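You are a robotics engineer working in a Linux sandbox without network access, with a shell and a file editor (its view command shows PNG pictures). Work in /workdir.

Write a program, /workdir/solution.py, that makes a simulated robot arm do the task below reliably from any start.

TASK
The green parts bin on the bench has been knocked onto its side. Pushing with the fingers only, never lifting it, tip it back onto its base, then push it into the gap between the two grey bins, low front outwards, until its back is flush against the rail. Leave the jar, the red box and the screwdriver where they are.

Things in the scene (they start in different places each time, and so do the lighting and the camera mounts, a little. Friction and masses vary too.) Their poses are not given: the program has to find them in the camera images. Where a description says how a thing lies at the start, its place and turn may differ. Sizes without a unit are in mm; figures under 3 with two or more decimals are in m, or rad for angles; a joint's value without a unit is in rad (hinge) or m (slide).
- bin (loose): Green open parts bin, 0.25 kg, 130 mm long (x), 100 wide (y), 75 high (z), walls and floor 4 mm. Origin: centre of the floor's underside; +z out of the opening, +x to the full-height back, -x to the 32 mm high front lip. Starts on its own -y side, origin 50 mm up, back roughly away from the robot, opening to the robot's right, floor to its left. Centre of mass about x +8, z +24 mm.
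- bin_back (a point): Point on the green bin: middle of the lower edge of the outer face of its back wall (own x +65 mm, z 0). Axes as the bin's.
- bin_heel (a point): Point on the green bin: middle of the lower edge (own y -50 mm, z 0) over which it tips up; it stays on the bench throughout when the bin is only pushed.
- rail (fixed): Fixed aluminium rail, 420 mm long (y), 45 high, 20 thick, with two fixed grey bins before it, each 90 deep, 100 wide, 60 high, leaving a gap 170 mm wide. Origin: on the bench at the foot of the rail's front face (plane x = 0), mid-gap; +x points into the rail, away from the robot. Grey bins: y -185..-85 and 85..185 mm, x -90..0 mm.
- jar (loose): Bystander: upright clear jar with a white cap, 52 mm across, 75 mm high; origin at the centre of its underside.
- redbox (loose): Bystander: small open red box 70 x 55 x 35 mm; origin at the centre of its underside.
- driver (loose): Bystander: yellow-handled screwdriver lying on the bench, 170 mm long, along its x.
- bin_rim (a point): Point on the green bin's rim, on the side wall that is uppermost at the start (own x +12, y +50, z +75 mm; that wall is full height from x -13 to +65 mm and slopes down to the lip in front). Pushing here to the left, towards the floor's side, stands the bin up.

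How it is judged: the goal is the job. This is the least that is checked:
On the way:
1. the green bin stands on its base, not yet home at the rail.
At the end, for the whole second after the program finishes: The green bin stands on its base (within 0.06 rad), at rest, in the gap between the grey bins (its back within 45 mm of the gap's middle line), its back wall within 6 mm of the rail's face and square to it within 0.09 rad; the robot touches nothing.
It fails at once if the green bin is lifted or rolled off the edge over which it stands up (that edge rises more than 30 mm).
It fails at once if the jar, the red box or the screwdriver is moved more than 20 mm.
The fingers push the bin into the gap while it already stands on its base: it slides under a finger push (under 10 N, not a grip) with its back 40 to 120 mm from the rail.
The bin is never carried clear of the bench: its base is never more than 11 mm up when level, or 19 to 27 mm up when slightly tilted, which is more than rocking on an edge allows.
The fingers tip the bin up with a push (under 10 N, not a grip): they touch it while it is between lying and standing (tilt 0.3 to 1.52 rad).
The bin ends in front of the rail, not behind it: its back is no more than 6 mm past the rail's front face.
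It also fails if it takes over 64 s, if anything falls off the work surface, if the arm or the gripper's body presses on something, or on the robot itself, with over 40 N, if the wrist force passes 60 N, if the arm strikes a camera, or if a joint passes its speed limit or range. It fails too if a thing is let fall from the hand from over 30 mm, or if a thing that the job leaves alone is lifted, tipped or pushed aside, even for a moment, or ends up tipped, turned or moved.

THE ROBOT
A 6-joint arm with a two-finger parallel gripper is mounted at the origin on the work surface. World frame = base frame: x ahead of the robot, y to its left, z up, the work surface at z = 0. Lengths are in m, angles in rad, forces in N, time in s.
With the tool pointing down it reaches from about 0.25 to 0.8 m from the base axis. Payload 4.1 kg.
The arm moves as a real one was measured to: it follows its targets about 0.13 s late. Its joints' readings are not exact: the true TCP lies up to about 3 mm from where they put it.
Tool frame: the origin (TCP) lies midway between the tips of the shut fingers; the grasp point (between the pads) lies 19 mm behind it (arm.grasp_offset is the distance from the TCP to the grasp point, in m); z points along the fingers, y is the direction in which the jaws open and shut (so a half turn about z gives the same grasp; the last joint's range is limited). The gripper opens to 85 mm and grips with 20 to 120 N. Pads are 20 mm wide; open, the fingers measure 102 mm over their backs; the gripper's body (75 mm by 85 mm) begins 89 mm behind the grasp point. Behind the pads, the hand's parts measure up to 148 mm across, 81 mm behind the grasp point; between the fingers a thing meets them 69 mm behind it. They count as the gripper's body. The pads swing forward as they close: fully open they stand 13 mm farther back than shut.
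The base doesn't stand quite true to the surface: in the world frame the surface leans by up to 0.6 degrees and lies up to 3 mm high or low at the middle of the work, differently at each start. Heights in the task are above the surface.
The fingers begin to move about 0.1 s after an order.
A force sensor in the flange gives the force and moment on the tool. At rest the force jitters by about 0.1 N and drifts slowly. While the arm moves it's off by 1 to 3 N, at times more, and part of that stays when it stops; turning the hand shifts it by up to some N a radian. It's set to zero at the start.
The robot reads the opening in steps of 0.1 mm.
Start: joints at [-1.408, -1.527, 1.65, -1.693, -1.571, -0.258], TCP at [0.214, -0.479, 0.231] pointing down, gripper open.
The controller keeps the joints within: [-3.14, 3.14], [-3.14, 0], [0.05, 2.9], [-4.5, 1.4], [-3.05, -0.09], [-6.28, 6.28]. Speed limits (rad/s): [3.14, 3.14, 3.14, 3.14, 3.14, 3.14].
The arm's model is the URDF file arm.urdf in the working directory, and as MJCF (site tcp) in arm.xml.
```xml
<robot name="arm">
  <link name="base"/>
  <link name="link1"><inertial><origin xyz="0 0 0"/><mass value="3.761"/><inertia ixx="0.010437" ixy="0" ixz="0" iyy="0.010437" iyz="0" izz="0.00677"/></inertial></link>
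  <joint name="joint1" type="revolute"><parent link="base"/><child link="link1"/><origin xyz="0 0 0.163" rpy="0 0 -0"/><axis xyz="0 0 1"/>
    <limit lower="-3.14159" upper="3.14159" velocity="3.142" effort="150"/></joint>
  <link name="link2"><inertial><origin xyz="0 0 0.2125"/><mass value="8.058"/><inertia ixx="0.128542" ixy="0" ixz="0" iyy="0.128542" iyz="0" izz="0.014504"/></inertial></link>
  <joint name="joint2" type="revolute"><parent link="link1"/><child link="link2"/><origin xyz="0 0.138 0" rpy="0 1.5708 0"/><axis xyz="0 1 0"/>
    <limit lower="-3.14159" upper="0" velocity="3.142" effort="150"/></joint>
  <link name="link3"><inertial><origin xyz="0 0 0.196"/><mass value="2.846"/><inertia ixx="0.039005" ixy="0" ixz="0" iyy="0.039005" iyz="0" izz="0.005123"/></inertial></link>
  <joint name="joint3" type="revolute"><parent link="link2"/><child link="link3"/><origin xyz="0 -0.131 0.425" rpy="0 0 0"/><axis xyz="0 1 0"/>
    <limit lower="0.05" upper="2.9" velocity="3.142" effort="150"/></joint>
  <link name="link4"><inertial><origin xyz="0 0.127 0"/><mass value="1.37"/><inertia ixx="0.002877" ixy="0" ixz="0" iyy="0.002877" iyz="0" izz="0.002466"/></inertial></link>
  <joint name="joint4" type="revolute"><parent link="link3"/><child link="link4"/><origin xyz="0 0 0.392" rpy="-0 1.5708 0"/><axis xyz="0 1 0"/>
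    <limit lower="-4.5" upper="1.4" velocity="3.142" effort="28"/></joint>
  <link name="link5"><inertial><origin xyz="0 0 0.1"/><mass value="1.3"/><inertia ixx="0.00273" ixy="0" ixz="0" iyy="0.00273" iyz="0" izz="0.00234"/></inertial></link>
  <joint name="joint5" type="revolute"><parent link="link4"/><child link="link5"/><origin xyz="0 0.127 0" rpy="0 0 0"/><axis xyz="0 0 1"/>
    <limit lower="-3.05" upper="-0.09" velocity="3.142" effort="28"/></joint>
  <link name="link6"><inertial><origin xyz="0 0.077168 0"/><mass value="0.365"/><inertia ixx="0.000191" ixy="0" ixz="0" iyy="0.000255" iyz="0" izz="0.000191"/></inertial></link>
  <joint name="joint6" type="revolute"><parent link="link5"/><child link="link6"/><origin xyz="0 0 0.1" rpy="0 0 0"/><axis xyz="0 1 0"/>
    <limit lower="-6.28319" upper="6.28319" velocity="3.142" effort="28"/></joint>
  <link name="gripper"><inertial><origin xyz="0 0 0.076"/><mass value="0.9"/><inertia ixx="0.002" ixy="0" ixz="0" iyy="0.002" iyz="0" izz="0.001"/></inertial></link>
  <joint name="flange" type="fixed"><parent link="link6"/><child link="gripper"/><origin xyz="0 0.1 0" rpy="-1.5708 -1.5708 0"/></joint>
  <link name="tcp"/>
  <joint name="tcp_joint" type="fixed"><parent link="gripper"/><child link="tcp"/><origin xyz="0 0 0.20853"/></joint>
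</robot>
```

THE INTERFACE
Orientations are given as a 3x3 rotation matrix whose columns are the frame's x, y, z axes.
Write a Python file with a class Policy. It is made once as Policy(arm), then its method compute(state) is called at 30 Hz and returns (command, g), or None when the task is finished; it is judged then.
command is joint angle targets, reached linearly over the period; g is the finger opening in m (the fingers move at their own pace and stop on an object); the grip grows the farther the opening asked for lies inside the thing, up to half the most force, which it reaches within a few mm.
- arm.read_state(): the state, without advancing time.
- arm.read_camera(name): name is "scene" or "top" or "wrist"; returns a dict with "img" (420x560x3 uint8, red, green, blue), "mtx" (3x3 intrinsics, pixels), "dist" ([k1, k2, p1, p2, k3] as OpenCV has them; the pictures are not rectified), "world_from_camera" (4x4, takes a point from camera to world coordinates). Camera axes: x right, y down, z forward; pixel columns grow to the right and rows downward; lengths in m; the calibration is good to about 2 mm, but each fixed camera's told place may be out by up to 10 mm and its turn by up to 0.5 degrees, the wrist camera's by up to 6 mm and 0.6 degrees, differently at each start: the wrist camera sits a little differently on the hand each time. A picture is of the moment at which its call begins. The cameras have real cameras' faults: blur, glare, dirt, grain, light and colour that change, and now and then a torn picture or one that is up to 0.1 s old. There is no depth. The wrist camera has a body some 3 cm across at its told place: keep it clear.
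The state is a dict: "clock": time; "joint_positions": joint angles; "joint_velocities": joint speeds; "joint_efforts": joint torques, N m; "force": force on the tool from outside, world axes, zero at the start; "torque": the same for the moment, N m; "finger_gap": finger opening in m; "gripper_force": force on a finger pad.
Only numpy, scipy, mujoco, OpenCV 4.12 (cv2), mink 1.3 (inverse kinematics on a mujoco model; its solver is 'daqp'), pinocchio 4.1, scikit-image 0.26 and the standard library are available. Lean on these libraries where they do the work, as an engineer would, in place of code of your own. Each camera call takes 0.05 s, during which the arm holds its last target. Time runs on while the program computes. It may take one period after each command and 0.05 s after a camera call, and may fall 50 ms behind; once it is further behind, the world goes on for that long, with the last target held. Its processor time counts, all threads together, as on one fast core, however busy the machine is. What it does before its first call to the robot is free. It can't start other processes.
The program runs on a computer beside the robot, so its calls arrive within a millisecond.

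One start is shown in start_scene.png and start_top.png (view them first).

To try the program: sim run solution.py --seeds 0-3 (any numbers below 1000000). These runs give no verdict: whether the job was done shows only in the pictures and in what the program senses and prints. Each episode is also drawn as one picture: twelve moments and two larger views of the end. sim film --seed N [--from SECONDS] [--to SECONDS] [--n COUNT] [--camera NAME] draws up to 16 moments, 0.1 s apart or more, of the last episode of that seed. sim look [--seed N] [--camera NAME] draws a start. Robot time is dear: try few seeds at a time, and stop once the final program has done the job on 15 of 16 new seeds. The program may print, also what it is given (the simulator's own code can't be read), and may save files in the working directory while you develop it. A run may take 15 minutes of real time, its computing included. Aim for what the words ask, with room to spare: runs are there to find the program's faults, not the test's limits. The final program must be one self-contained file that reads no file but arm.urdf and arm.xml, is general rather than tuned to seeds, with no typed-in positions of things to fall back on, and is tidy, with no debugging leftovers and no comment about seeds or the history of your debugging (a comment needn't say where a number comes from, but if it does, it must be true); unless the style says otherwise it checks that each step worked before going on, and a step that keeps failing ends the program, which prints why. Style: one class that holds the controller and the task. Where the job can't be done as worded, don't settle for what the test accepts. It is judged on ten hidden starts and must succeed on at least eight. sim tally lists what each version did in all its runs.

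View /workdir/start_scene.png

View /workdir/start_top.png

```bash
cd /workdir; ls -la; cat arm.xml; sim --help; nproc; python -V
```

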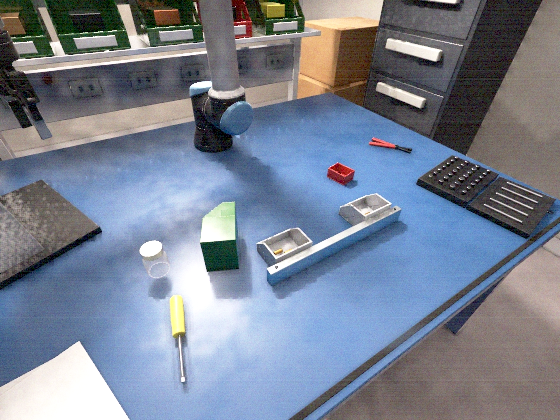

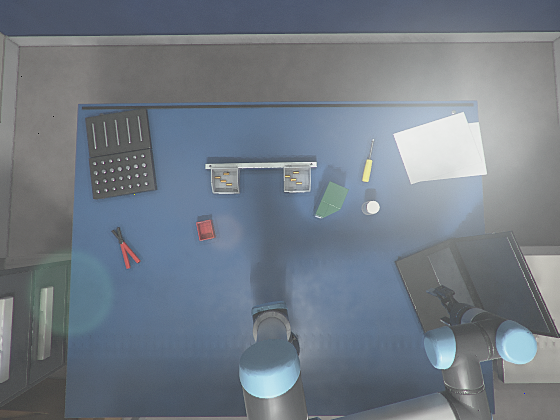

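```text
total 784
drwxr-xr-x  3 agent agent   4096 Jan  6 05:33 .
drwxr-xr-x 23 root  root    4096 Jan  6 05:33 ..
-rw-r--r--  1 agent agent   2854 Jan  1  1970 arm.urdf
-rw-r--r--  1 agent agent   1909 Jan  1  1970 arm.xml
drwxr-xr-x  2 agent agent   4096 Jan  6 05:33 pics
-rw-r--r--  1 agent agent 467127 Jan  1  1970 start_scene.png
-rw-r--r--  1 agent agent 310822 Jan  1  1970 start_top.png
<mujoco model="arm">
  <compiler angle="radian" eulerseq="XYZ"/>
  <worldbody>
    <body name="link1" pos="0 0 0.163" euler="0 0 -0">
      <joint name="joint1" axis="0 0 1" range="-3.14159 3.14159" armature="2.92"/>
      <inertial pos="0 0 0" mass="3.761" fullinertia="0.010437 0.010437 0.00677 0 0 0"/>
      <body name="link2" pos="0 0.138 0" euler="0 1.5708 0">
        <joint name="joint2" axis="0 1 0" range="-3.14159 0" armature="2.92"/>
        <inertial pos="0 0 0.2125" mass="8.058" fullinertia="0.128542 0.128542 0.014504 0 0 0"/>
        <body name="link3" pos="0 -0.131 0.425" euler="0 0 0">
          <joint name="joint3" axis="0 1 0" range="0.05 2.9" armature="2.59"/>
          <inertial pos="0 0 0.196" mass="2.846" fullinertia="0.039005 0.039005 0.005123 0 0 0"/>
          <body name="link4" pos="0 0 0.392" euler="-0 1.5708 0">
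            <joint name="joint4" axis="0 1 0" range="-4.5 1.4" armature="0.303"/>
            <inertial pos="0 0.127 0" mass="1.37" fullinertia="0.002877 0.002877 0.002466 0 0 0"/>
            <body name="link5" pos="0 0.127 0" euler="0 0 0">
              <joint name="joint5" axis="0 0 1" range="-3.05 -0.09" armature="0.298"/>
              <inertial pos="0 0 0.1" mass="1.3" fullinertia="0.00273 0.00273 0.00234 0 0 0"/>
              <body name="link6" pos="0 0 0.1" euler="0 0 0">
                <joint name="joint6" axis="0 1 0" range="-6.28319 6.28319" armature="0.292"/>
                <inertial pos="0 0.077168 0" mass="0.365" fullinertia="0.000191 0.000255 0.000191 0 0 0"/>
                <body name="gripper" pos="0 0.1 0" euler="-1.5708 -1.5708 0">
                  <inertial pos="0 0 0.076" mass="0.9" diaginertia="0.002 0.002 0.001"/>
                  <site name="tcp" pos="0 0 0.20853"/>
                </body>
              </body>
            </body>
          </body>
        </body>
      </body>
    </body>
  </worldbody>
</mujoco>usage: sim [-h] {run,look,film,tally} ...

positional arguments:
  {run,look,film,tally}

options:
  -h, --help            show this help message and exit
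4
Python 3.13.15
```

```bash
cd /workdir; sim run --help; sim look --help; sim film --help; for s in 0 1 2 3 4 5; do sim look --seed $s --camera top; done; ls -la pics
```

```text
usage: sim run [-h] [--seeds SEEDS] [--film] program

positional arguments:
  program

options:
  -h, --help     show this help message and exit
  --seeds SEEDS
  --film
usage: sim look [-h] [--seed SEED] [--camera CAMERA]

options:
  -h, --help       show this help message and exit
  --seed SEED
  --camera CAMERA
usage: sim film [-h] [--seed SEED] [--from START] [--to STOP] [--n N]
                [--camera CAMERA]

options:
  -h, --help       show this help message and exit
  --seed SEED
  --from START
  --to STOP
  --n N
  --camera CAMERA
picture: /workdir/pics/look_1.png
picture: /workdir/pics/look_2.png
picture: /workdir/pics/look_3.png
picture: /workdir/pics/look_4.png
picture: /workdir/pics/look_5.png
picture: /workdir/pics/look_6.png
total 2240
drwxr-xr-x 2 agent agent   4096 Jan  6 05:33 .
drwxr-xr-x 3 agent agent   4096 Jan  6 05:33 ..
-rw-r--r-- 1 agent agent 320484 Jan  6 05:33 look_1.png
-rw-r--r-- 1 agent agent 340846 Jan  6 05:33 look_2.png
-rw-r--r-- 1 agent agent 541655 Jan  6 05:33 look_3.png
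-rw-r--r-- 1 agent agent 406610 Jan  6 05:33 look_4.png
-rw-r--r-- 1 agent agent 341815 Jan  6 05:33 look_5.png
-rw-r--r-- 1 agent agent 316741 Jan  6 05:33 look_6.png
```

```bash
cd /workdir; python -c "
import cv2,numpy as np
ims=[cv2.imread(f'pics/look_{i}.png') for i in range(1,7)]
print(ims[0].shape)
cv2.imwrite('m.png',np.vstack([np.hstack(ims[:3]),np.hstack(ims[3:])]))"
```

View /workdir/m.png

```text
(420, 560, 3)
```

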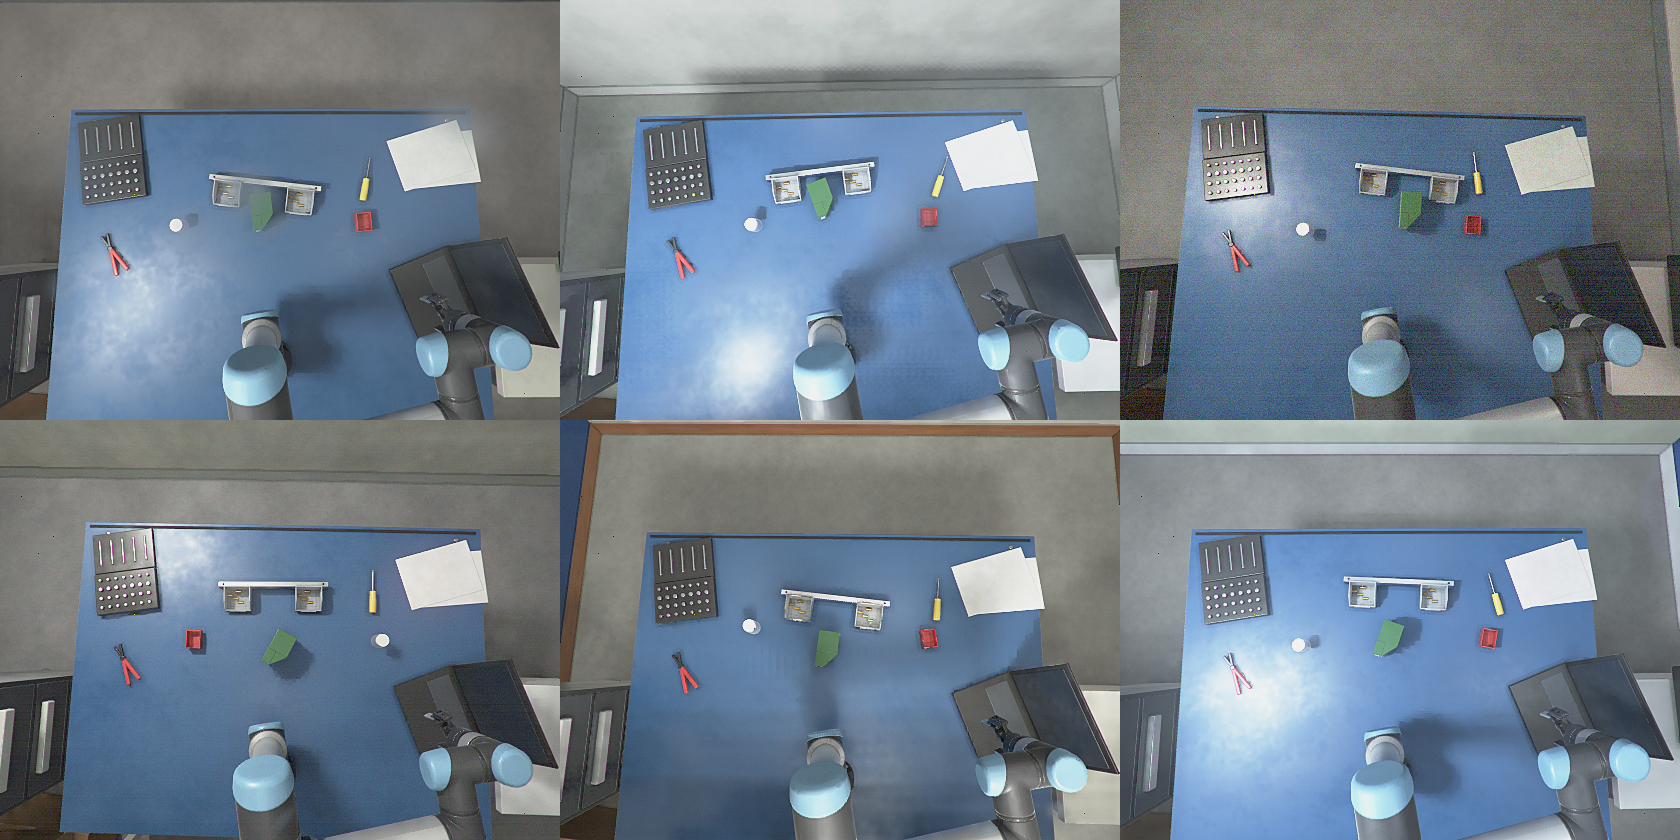

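```bash
cd /workdir; for s in $(seq 6 35); do sim look --seed $s --camera top >/dev/null; done; python -c "
import cv2,numpy as np
ims=[]
for i in range(1,37):
    im=cv2.imread(f'pics/look_{i}.png')[120:290,150:410].copy()
    cv2.putText(im,str(i-1),(3,15),0,.5,(0,255,255),1); ims.append(im)
cv2.imwrite('m.png',np.vstack([np.hstack(ims[k:k+6]) for k in range(0,36,6)]))"
```

View /workdir/m.png

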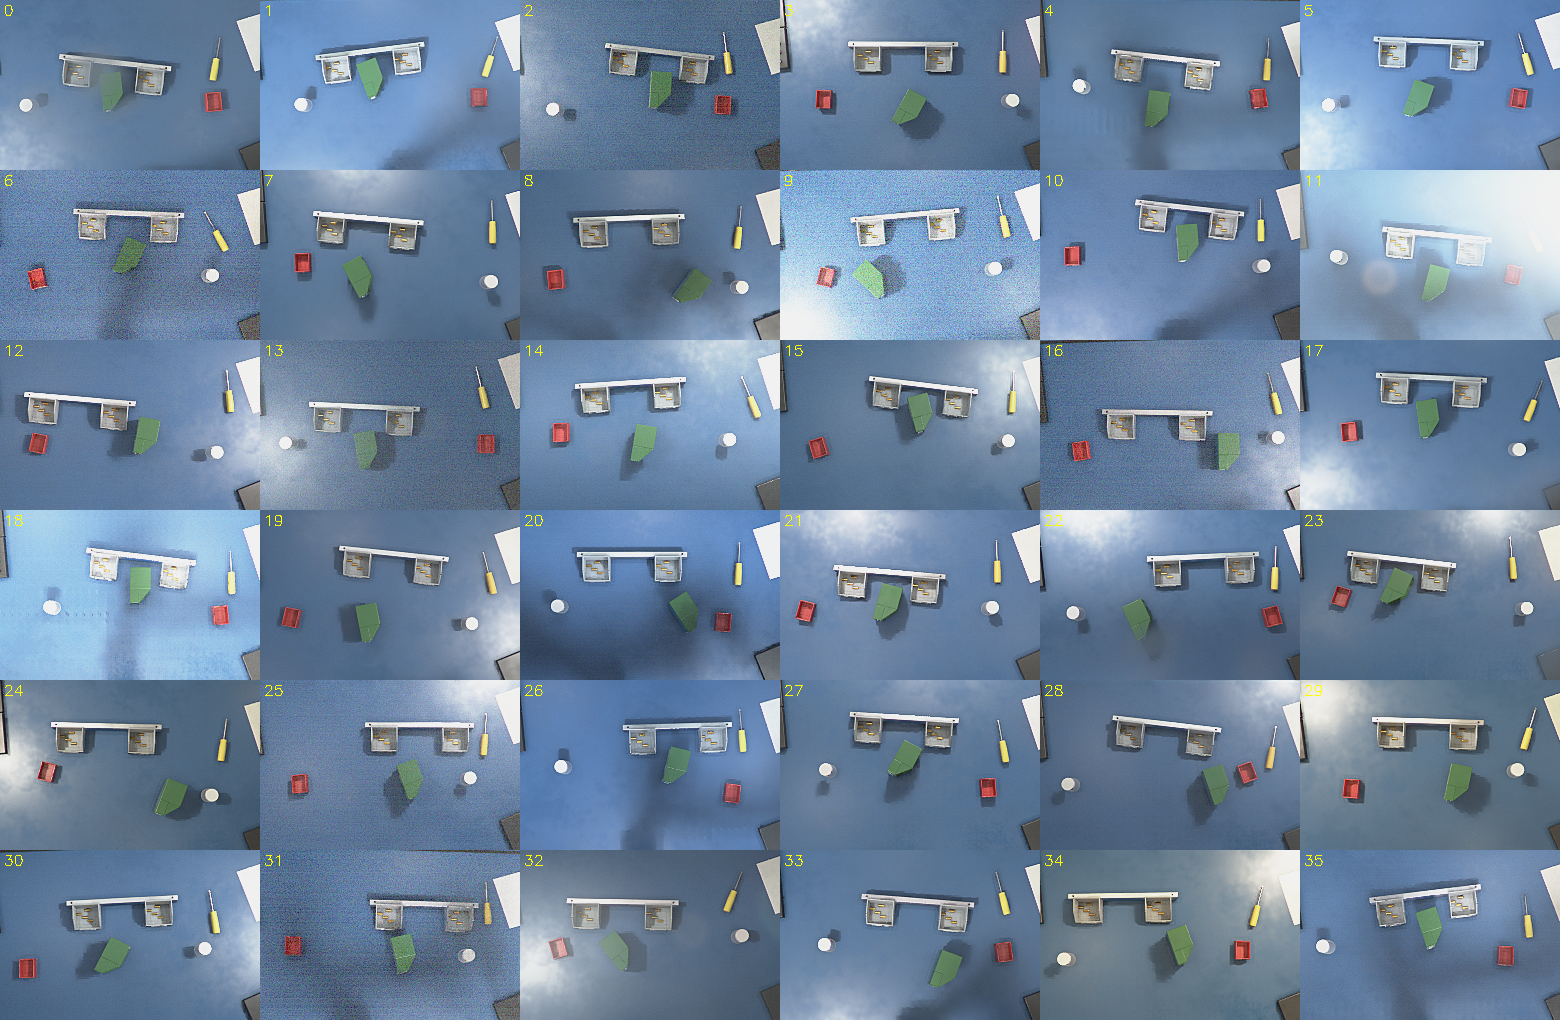

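```bash
mkdir -p /workdir/dev/data; cd /workdir; cat > dev/cap.py <<'E'
import numpy as np, mujoco, mink, pickle, time, os
from scipy.spatial.transform import Rotation as Rot, Slerp
class Policy:
    def __init__(s, arm):
        s.arm=arm; s.m=mujoco.MjModel.from_xml_path('arm.xml'); s.c=mink.Configuration(s.m)
        s.t=mink.FrameTask('tcp','site',1,1); s.g=0.085; s.log=[]
        s.st=arm.read_state(); s.q=np.array(s.st['joint_positions']); s.gen=s.run()
    def fk(s,q):
        s.c.update(q); return s.c.get_transform_frame_to_world('tcp','site').as_matrix()
    def ik(s,p,R):
        s.c.update(s.q); s.t.set_target(mink.SE3.from_rotation_and_translation(mink.SO3.from_matrix(R),p))
        for i in range(3): s.c.integrate_inplace(mink.solve_ik(s.c,[s.t],1,'daqp',1e-6),1)
        return s.c.q.copy()
    def move(s,p,R,T):
        A=s.fk(s.q); sl=Slerp([0,1],Rot.from_matrix([A[:3,:3],R])); n=int(T*30)
        for i in range(1,n+1):
            u=i/n; u=u*u*(3-2*u); s.q=s.ik(A[:3,3]+(np.array(p)-A[:3,3])*u,sl(u).as_matrix()); yield
        for i in range(12): yield
    def snap(s,names):
        for n in names:
            c=s.arm.read_camera(n); c['name']=n; c['tcp']=s.fk(np.array(s.st['joint_positions'])); c['q']=s.st['joint_positions']; s.log.append(c)
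    def run(s):
        np.set_printoptions(precision=4,suppress=True)
        s.snap(['top','scene','wrist'])
        for c in s.log: print(c['name'],c['mtx'],c['dist'],c['world_from_camera'])
        T=s.fk(s.q); print(T, np.linalg.inv(T)@s.log[-1]['world_from_camera'],s.arm.grasp_offset)
        R0=T[:3,:3]
        yield from s.move([0.3,-0.35,0.33],R0,1)
        yield from s.move([0.45,0,0.33],Rot.from_euler('z',1.15).as_matrix()@R0,1.5)
        s.snap(['top','scene','wrist']); print(s.q, s.fk(s.q))
        s.g=0
        yield from s.move([0.45,-0.2,0.2],Rot.from_euler('z',1.15+1.57).as_matrix()@R0,1.5)
        s.snap(['top','scene','wrist'])
        pickle.dump(s.log,open('dev/data/first.pkl','wb'))
    def compute(s,st):
        s.st=st
        try: next(s.gen)
        except StopIteration: return None
        return s.q,s.g
E
sim run dev/cap.py --seeds 1; python -c "
import pickle,cv2,numpy as np
L=pickle.load(open('dev/data/first.pkl','rb'))
cv2.imwrite('m.png',np.vstack([np.hstack([c['img'][...,::-1] for c in L[k:k+3]]) for k in (0,3,6)]))"
```

View /workdir/m.png

```text
seed 1: ran (6.95 s)
  peaks (forces smoothed over 0.04 s; joint_speed as a share of its limit): {'wrist_N': 1.06, 'joint_speed': 0.62}
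  printed:
    top [[320.8888   0.     280.62  ]
     [  0.     320.9413 202.71  ]
     [  0.       0.       1.    ]] [-0.0328  0.0366 -0.0002  0.     -0.0126] [[-0.0199 -0.9924  0.1215  0.4162]
     [-0.9998  0.0204  0.0028 -0.022 ]
     [-0.0053 -0.1215 -0.9926  1.2389]
     [ 0.      0.      0.      1.    ]]
    scene [[290.6167   0.     279.5   ]
     [  0.     290.6167 209.5   ]
     [  0.       0.       1.    ]] [0.0016 0.     0.     0.     0.    ] [[ 0.5864  0.486  -0.648   1.0413]
     [ 0.81   -0.3475  0.4724 -0.3713]
     [ 0.0044 -0.8019 -0.5974  0.5225]
     [ 0.      0.      0.      1.    ]]
    wrist [[424.375    0.     271.625 ]
     [  0.     424.375  191.5625]
     [  0.       0.       1.    ]] [ 0.16 -0.22  0.    0.    0.  ] [[-0.9125 -0.3962 -0.1017  0.2446]
     [-0.4091  0.884   0.2263 -0.5463]
     [ 0.0003  0.2481 -0.9687  0.4197]
     [ 0.      0.      0.      1.    ]]
    [[ 0.4085 -0.9128 -0.      0.2144]
     [-0.9128 -0.4085  0.0001 -0.4792]
     [-0.0001 -0.     -1.      0.2311]
     [ 0.      0.      0.      1.    ]] [[ 0.0006 -0.9688 -0.248   0.0736]
     [ 1.      0.0005  0.0004 -0.0001]
     [-0.0003 -0.248   0.9688 -0.1886]
     [ 0.      0.      0.      1.    ]] 0.0188
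    [-0.3024 -1.709   1.5693 -1.431  -1.5708 -0.3023] [[ 1.     -0.     -0.0001  0.45  ]
     [-0.     -1.      0.      0.    ]
     [-0.0001 -0.     -1.      0.33  ]
     [ 0.      0.      0.      1.    ]]
seed 1 drawn, picture: /workdir/pics/film_1_1.png
1 run
```

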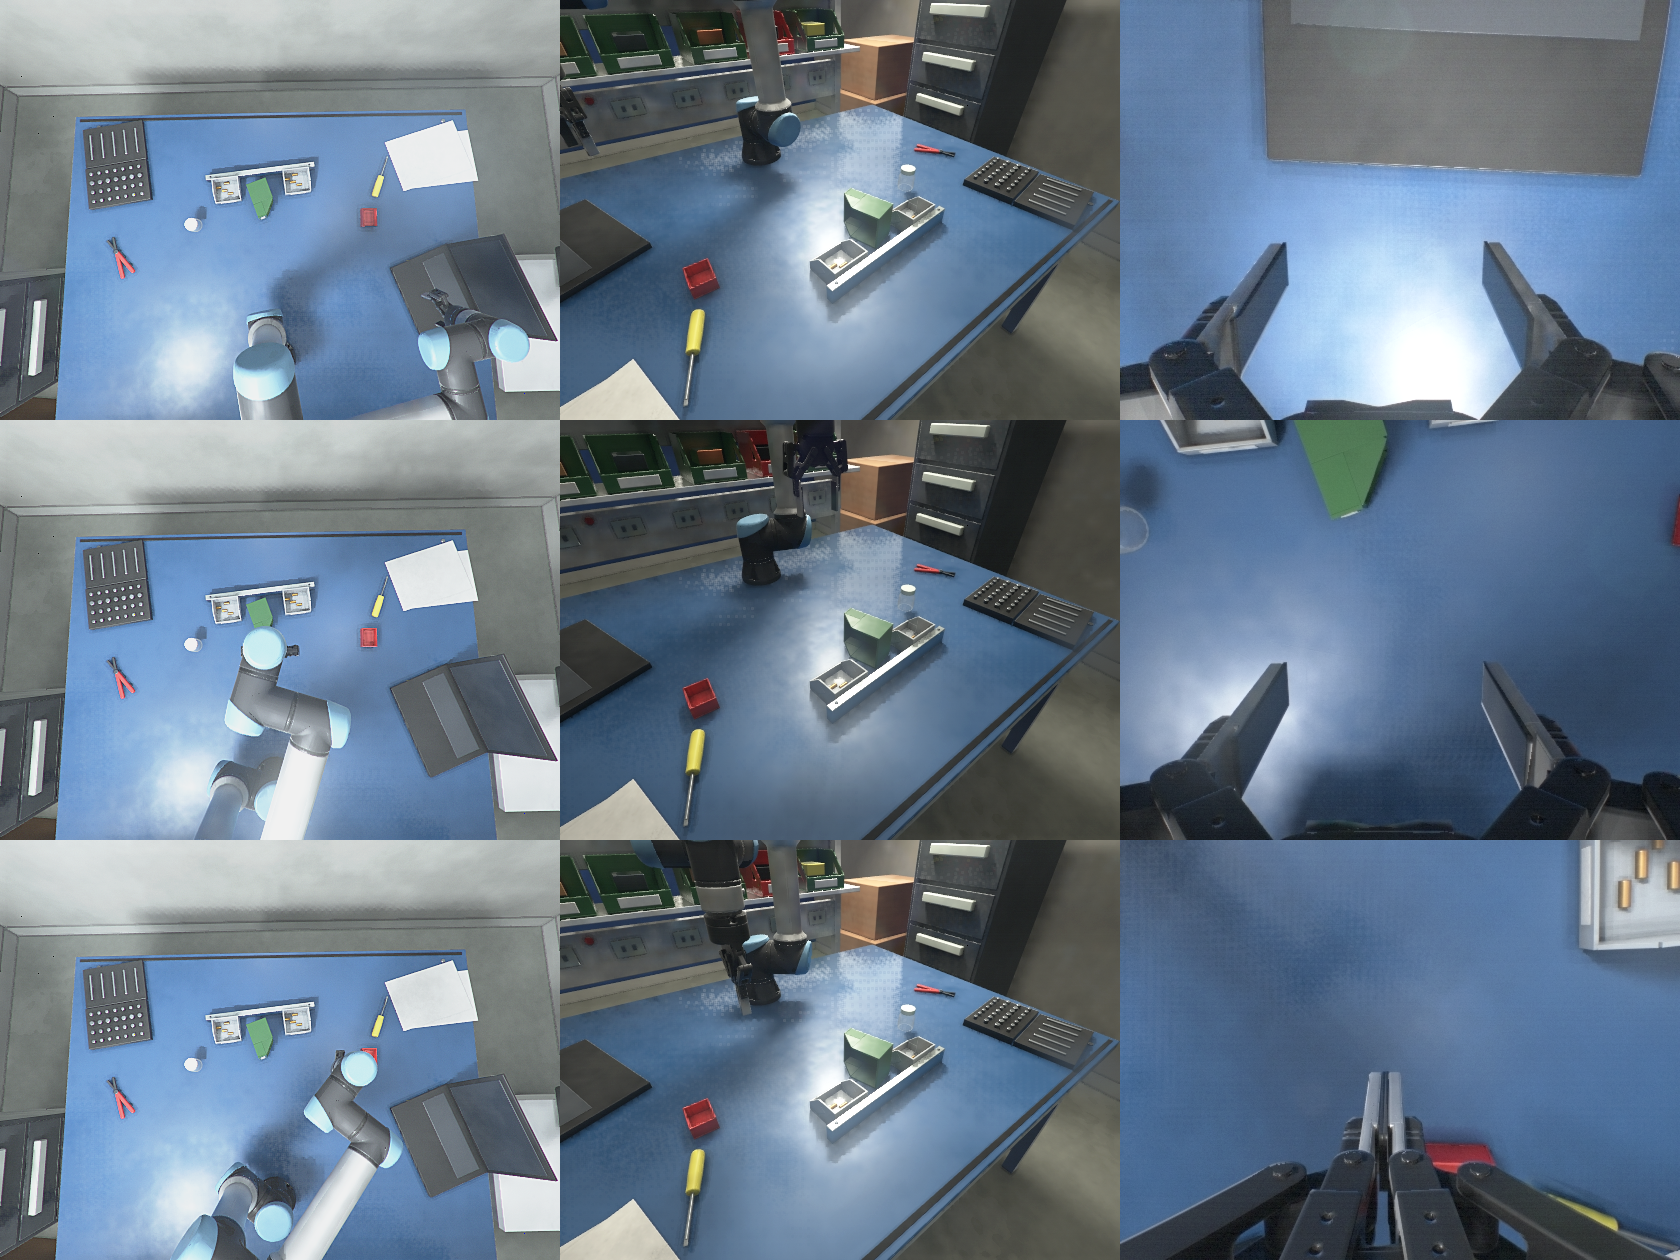

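```bash
cd /workdir; python - <<'E'
s=open('dev/cap.py').read()
a=s.index("    def run(s)"); b=s.index("    def compute")
s=s[:a]+'''    def run(s):
        s.snap(['top','scene','top','scene'])
        D=np.diag([1.,-1,-1])
        def R(yaw,pitch,roll=0): return Rot.from_euler('ZYX',[yaw,-pitch,roll]).as_matrix()@D
        yield from s.move([0.48,-0.13,0.33],R(0,0.25,0.15),1.7)
        s.snap(['wrist','wrist'])
        yield from s.move([0.48,0.10,0.33],R(0,0.25,-0.15),1.0)
        s.snap(['wrist','wrist'])
        yield from s.move([0.5,0.0,0.18],R(0,0.3),1.0)
        s.snap(['wrist','scene'])
        pickle.dump(s.log,open('dev/data/s%d.pkl'%len([f for f in os.listdir('dev/data') if f[0]=='s']),'wb'))
'''+s[b:]
s=s.replace("'dev/data/s%d.pkl'%len([f for f in os.listdir('dev/data') if f[0]=='s'])","'dev/data/s%d.pkl'%int(s.log[0]['img'].sum())")
open('dev/cap.py','w').write(s)
E
for k in 1 6 9 11 12 28; do sim run dev/cap.py --seeds $k | head -1; mv $(ls -t dev/data/s[0-9]*.pkl|head -1) dev/data/d$k.pkl; done; python -c "
import pickle,cv2,numpy as np
rows=[]
for k in (1,6,9,11,12,28):
    L=pickle.load(open(f'dev/data/d{k}.pkl','rb'))
    rows.append(np.hstack([L[i]['img'][...,::-1] for i in (1,4,6,8)]))
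cv2.imwrite('m.png',np.vstack(rows[:3]));cv2.imwrite('m2.png',np.vstack(rows[3:]))"
```

View /workdir/m.png

View /workdir/m2.png

```text
seed 1: ran (6.7 s)
seed 6: ran (6.7 s)
seed 9: ran (6.7 s)
seed 11: ran (6.7 s)
seed 12: ran (6.7 s)
seed 28: ran (6.7 s)
```

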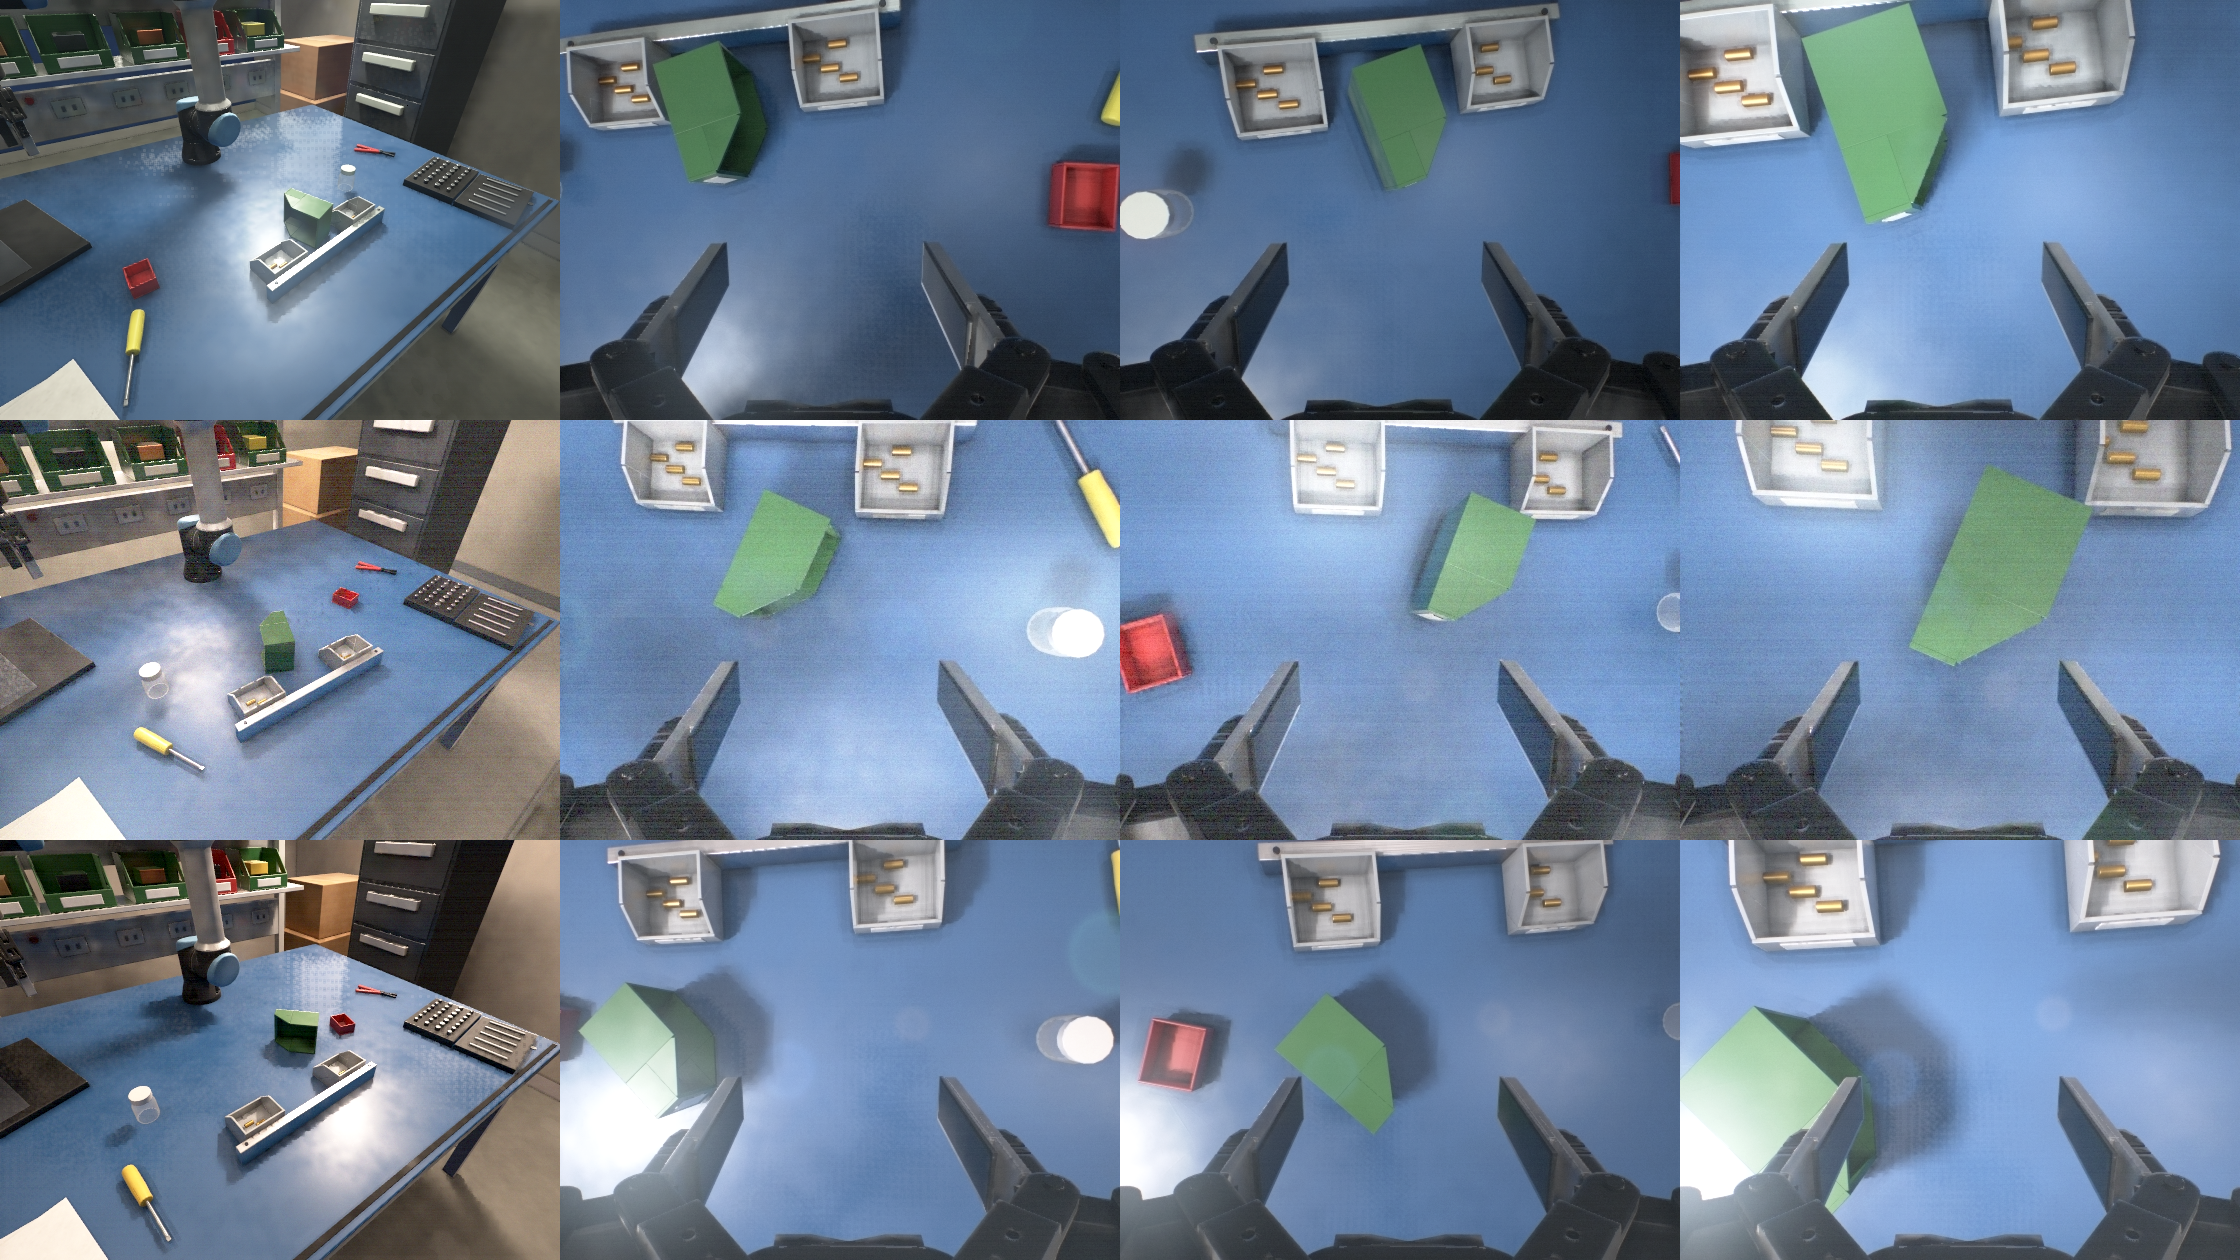

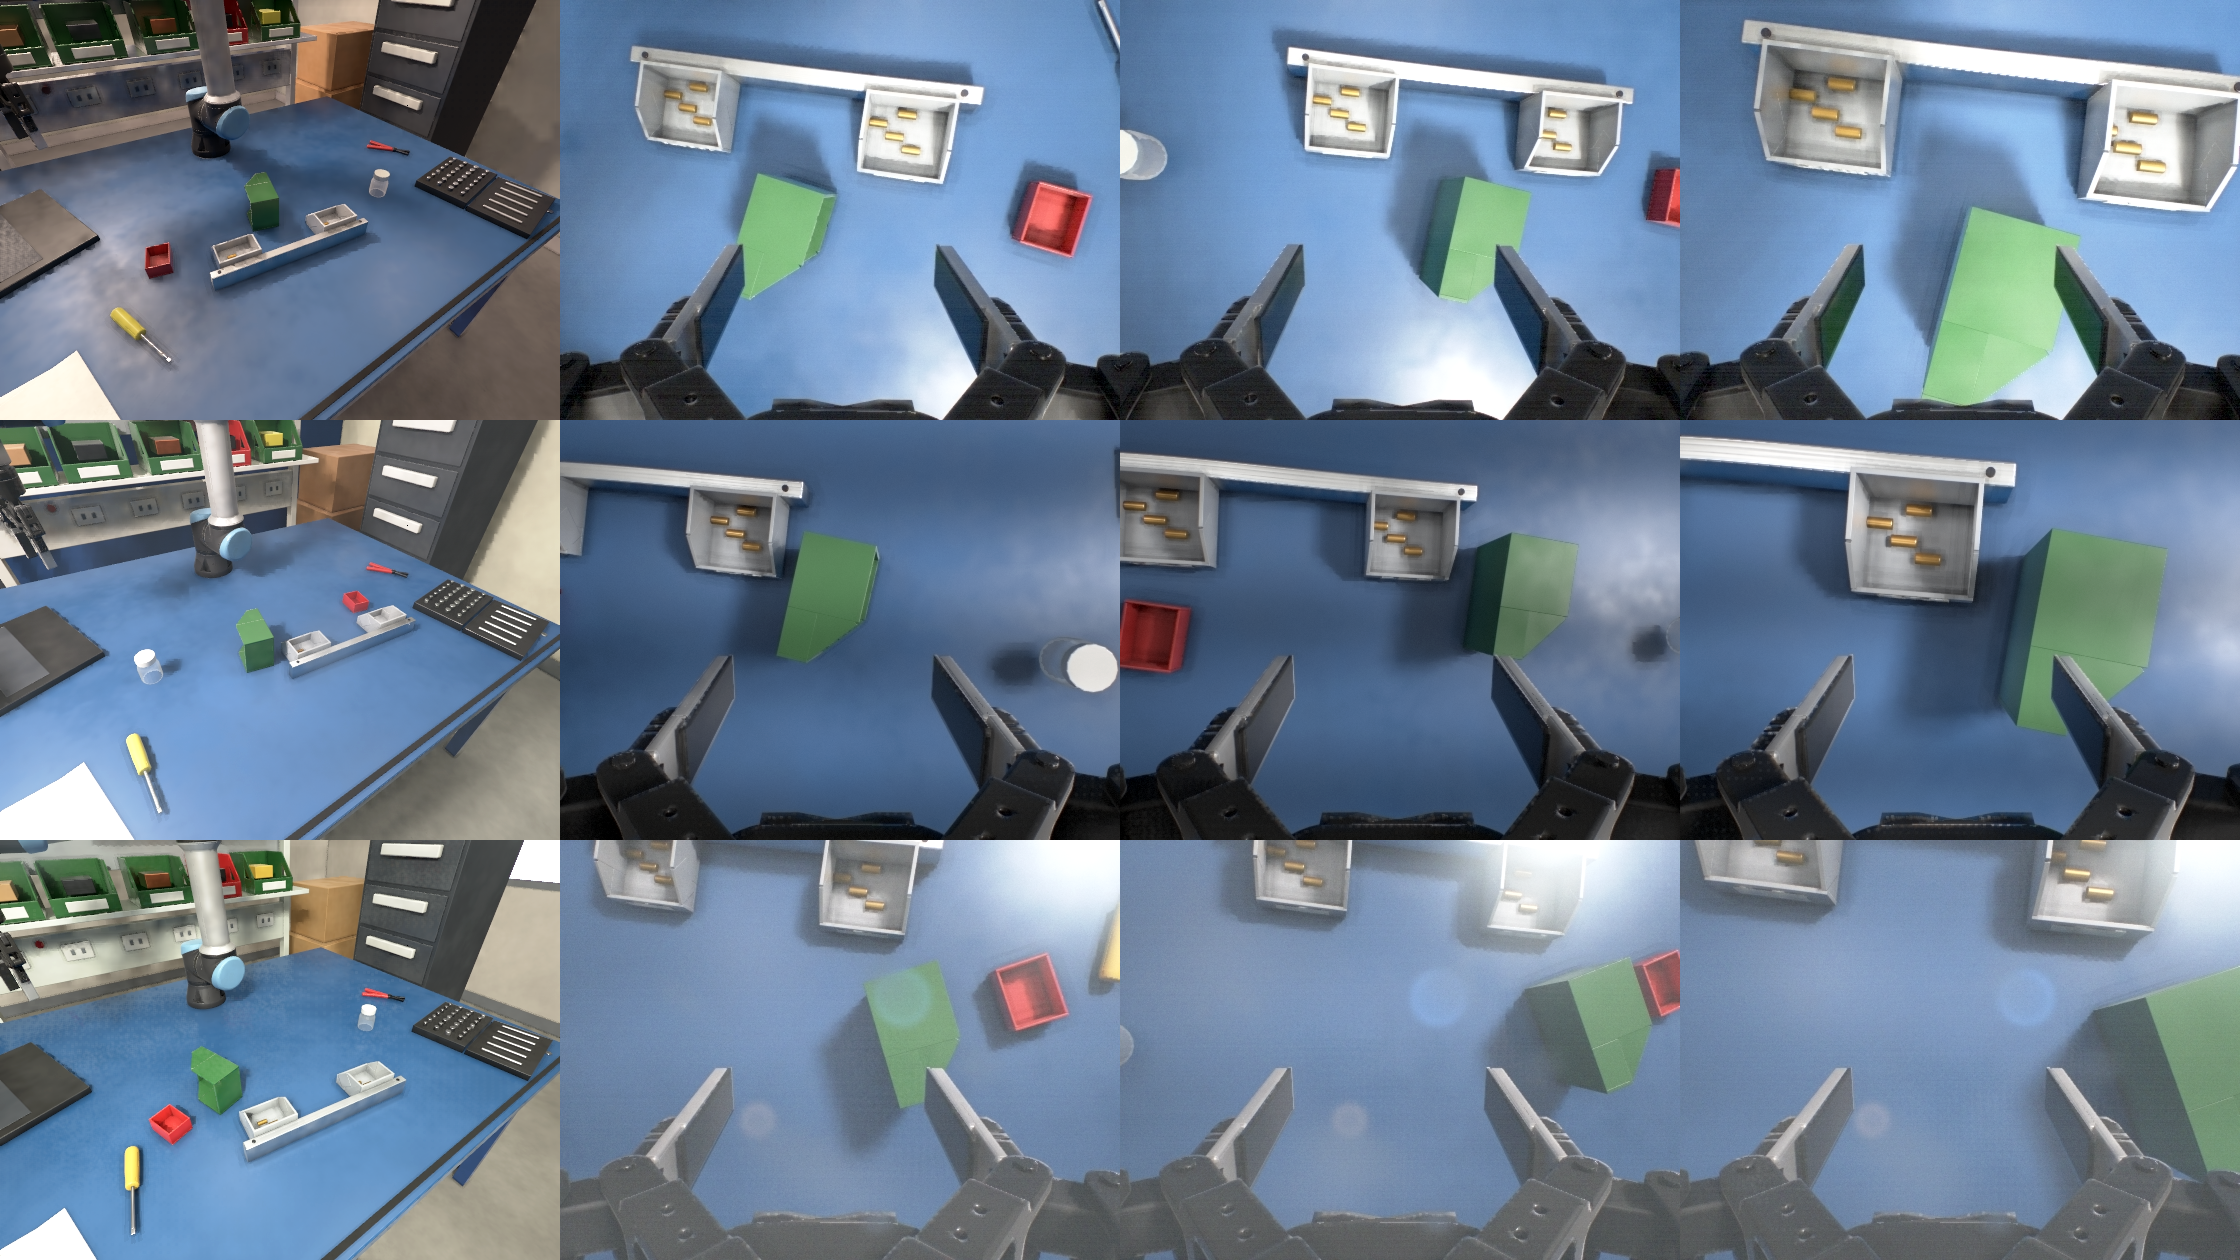

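```bash
cd /workdir; cat > dev/f.py <<'E'
import pickle,cv2,numpy as np
np.set_printoptions(precision=4,suppress=True)
rows=[]
for k,i in ((6,6),(9,4),(28,6),(11,0)):
    L=pickle.load(open(f'dev/data/d{k}.pkl','rb'))
    im=L[i]['img']; l=np.log(cv2.GaussianBlur(im.astype('f4'),(0,0),1)+20); R,G,B=l[...,0],l[...,1],l[...,2]
    fs=[1.5*G-B-.5*R, np.minimum(G-R,G-B)*2, R-B+0.3]
    rows.append(np.hstack([im[...,::-1]]+[cv2.cvtColor(np.clip(128+200*f,0,255).astype('u1'),8) for f in fs]))
cv2.imwrite('m.png',np.vstack(rows))
for k in (1,6,9,11,12,28):
    L=pickle.load(open(f'dev/data/d{k}.pkl','rb'))
    g=lambda i:L[i]['img'].astype('f4').mean(2)
    print(k,[np.round(cv2.phaseCorrelate(g(a),g(b))[0],2) for a,b in((0,2),(1,3),(1,9),(4,5))], (np.linalg.inv(L[4]['tcp'])@L[4]['world_from_camera'])[:3,3],(np.linalg.inv(L[8]['tcp'])@L[8]['world_from_camera'])[:3,3],L[0]['world_from_camera'][:3,3],L[1]['world_from_camera'][:3,3], L[4]['mtx'][0])
E
python dev/f.py
```

View /workdir/m.png

```text
1 [array([-0., -0.]), array([0., 0.]), array([0.01, 0.03]), array([ 0.01, -0.01])] [ 0.0736 -0.0001 -0.1886] [ 0.0736 -0.0001 -0.1886] [ 0.4162 -0.022   1.2389] [ 1.0413 -0.3713  0.5225] [424.375   0.    271.625]
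6 [array([ 0.02, -0.01]), array([-0.01,  0.01]), array([ 0.02, -0.  ]), array([0.01, 0.02])] [ 0.0736 -0.0001 -0.1886] [ 0.0736 -0.0001 -0.1886] [ 0.4521 -0.0393  1.2368] [ 1.039  -0.3547  0.559 ] [424.375   0.    271.625]
9 [array([ 0.  , -0.01]), array([-0.01, -0.02]), array([ 0.01, -0.02]), array([ 0.01, -0.  ])] [ 0.0736 -0.0001 -0.1886] [ 0.0736 -0.0001 -0.1886] [ 0.4292 -0.018   1.2446] [ 1.0411 -0.3402  0.5366] [424.375   0.    271.625]
11 [array([-0.  , -0.01]), array([-0., -0.]), array([ 0.01, -0.02]), array([0.01, 0.01])] [ 0.0736 -0.0001 -0.1886] [ 0.0736 -0.0001 -0.1886] [ 0.4079 -0.0281  1.2468] [ 1.0243 -0.332   0.5508] [424.375   0.    271.625]
12 [array([0.  , 0.01]), array([0.01, 0.  ]), array([ 0.01, -0.02]), array([0.  , 0.01])] [ 0.0736 -0.0001 -0.1886] [ 0.0736 -0.0001 -0.1886] [ 0.4174 -0.011   1.2317] [ 1.0345 -0.3395  0.5664] [424.375   0.    271.625]
28 [array([0.  , 0.01]), array([0., 0.]), array([-0.  , -0.01]), array([ 0.  , -0.01])] [ 0.0736 -0.0001 -0.1886] [ 0.0736 -0.0001 -0.1886] [ 0.4307 -0.0295  1.2501] [ 1.0267 -0.3262  0.5303] [424.375   0.    271.625]
```

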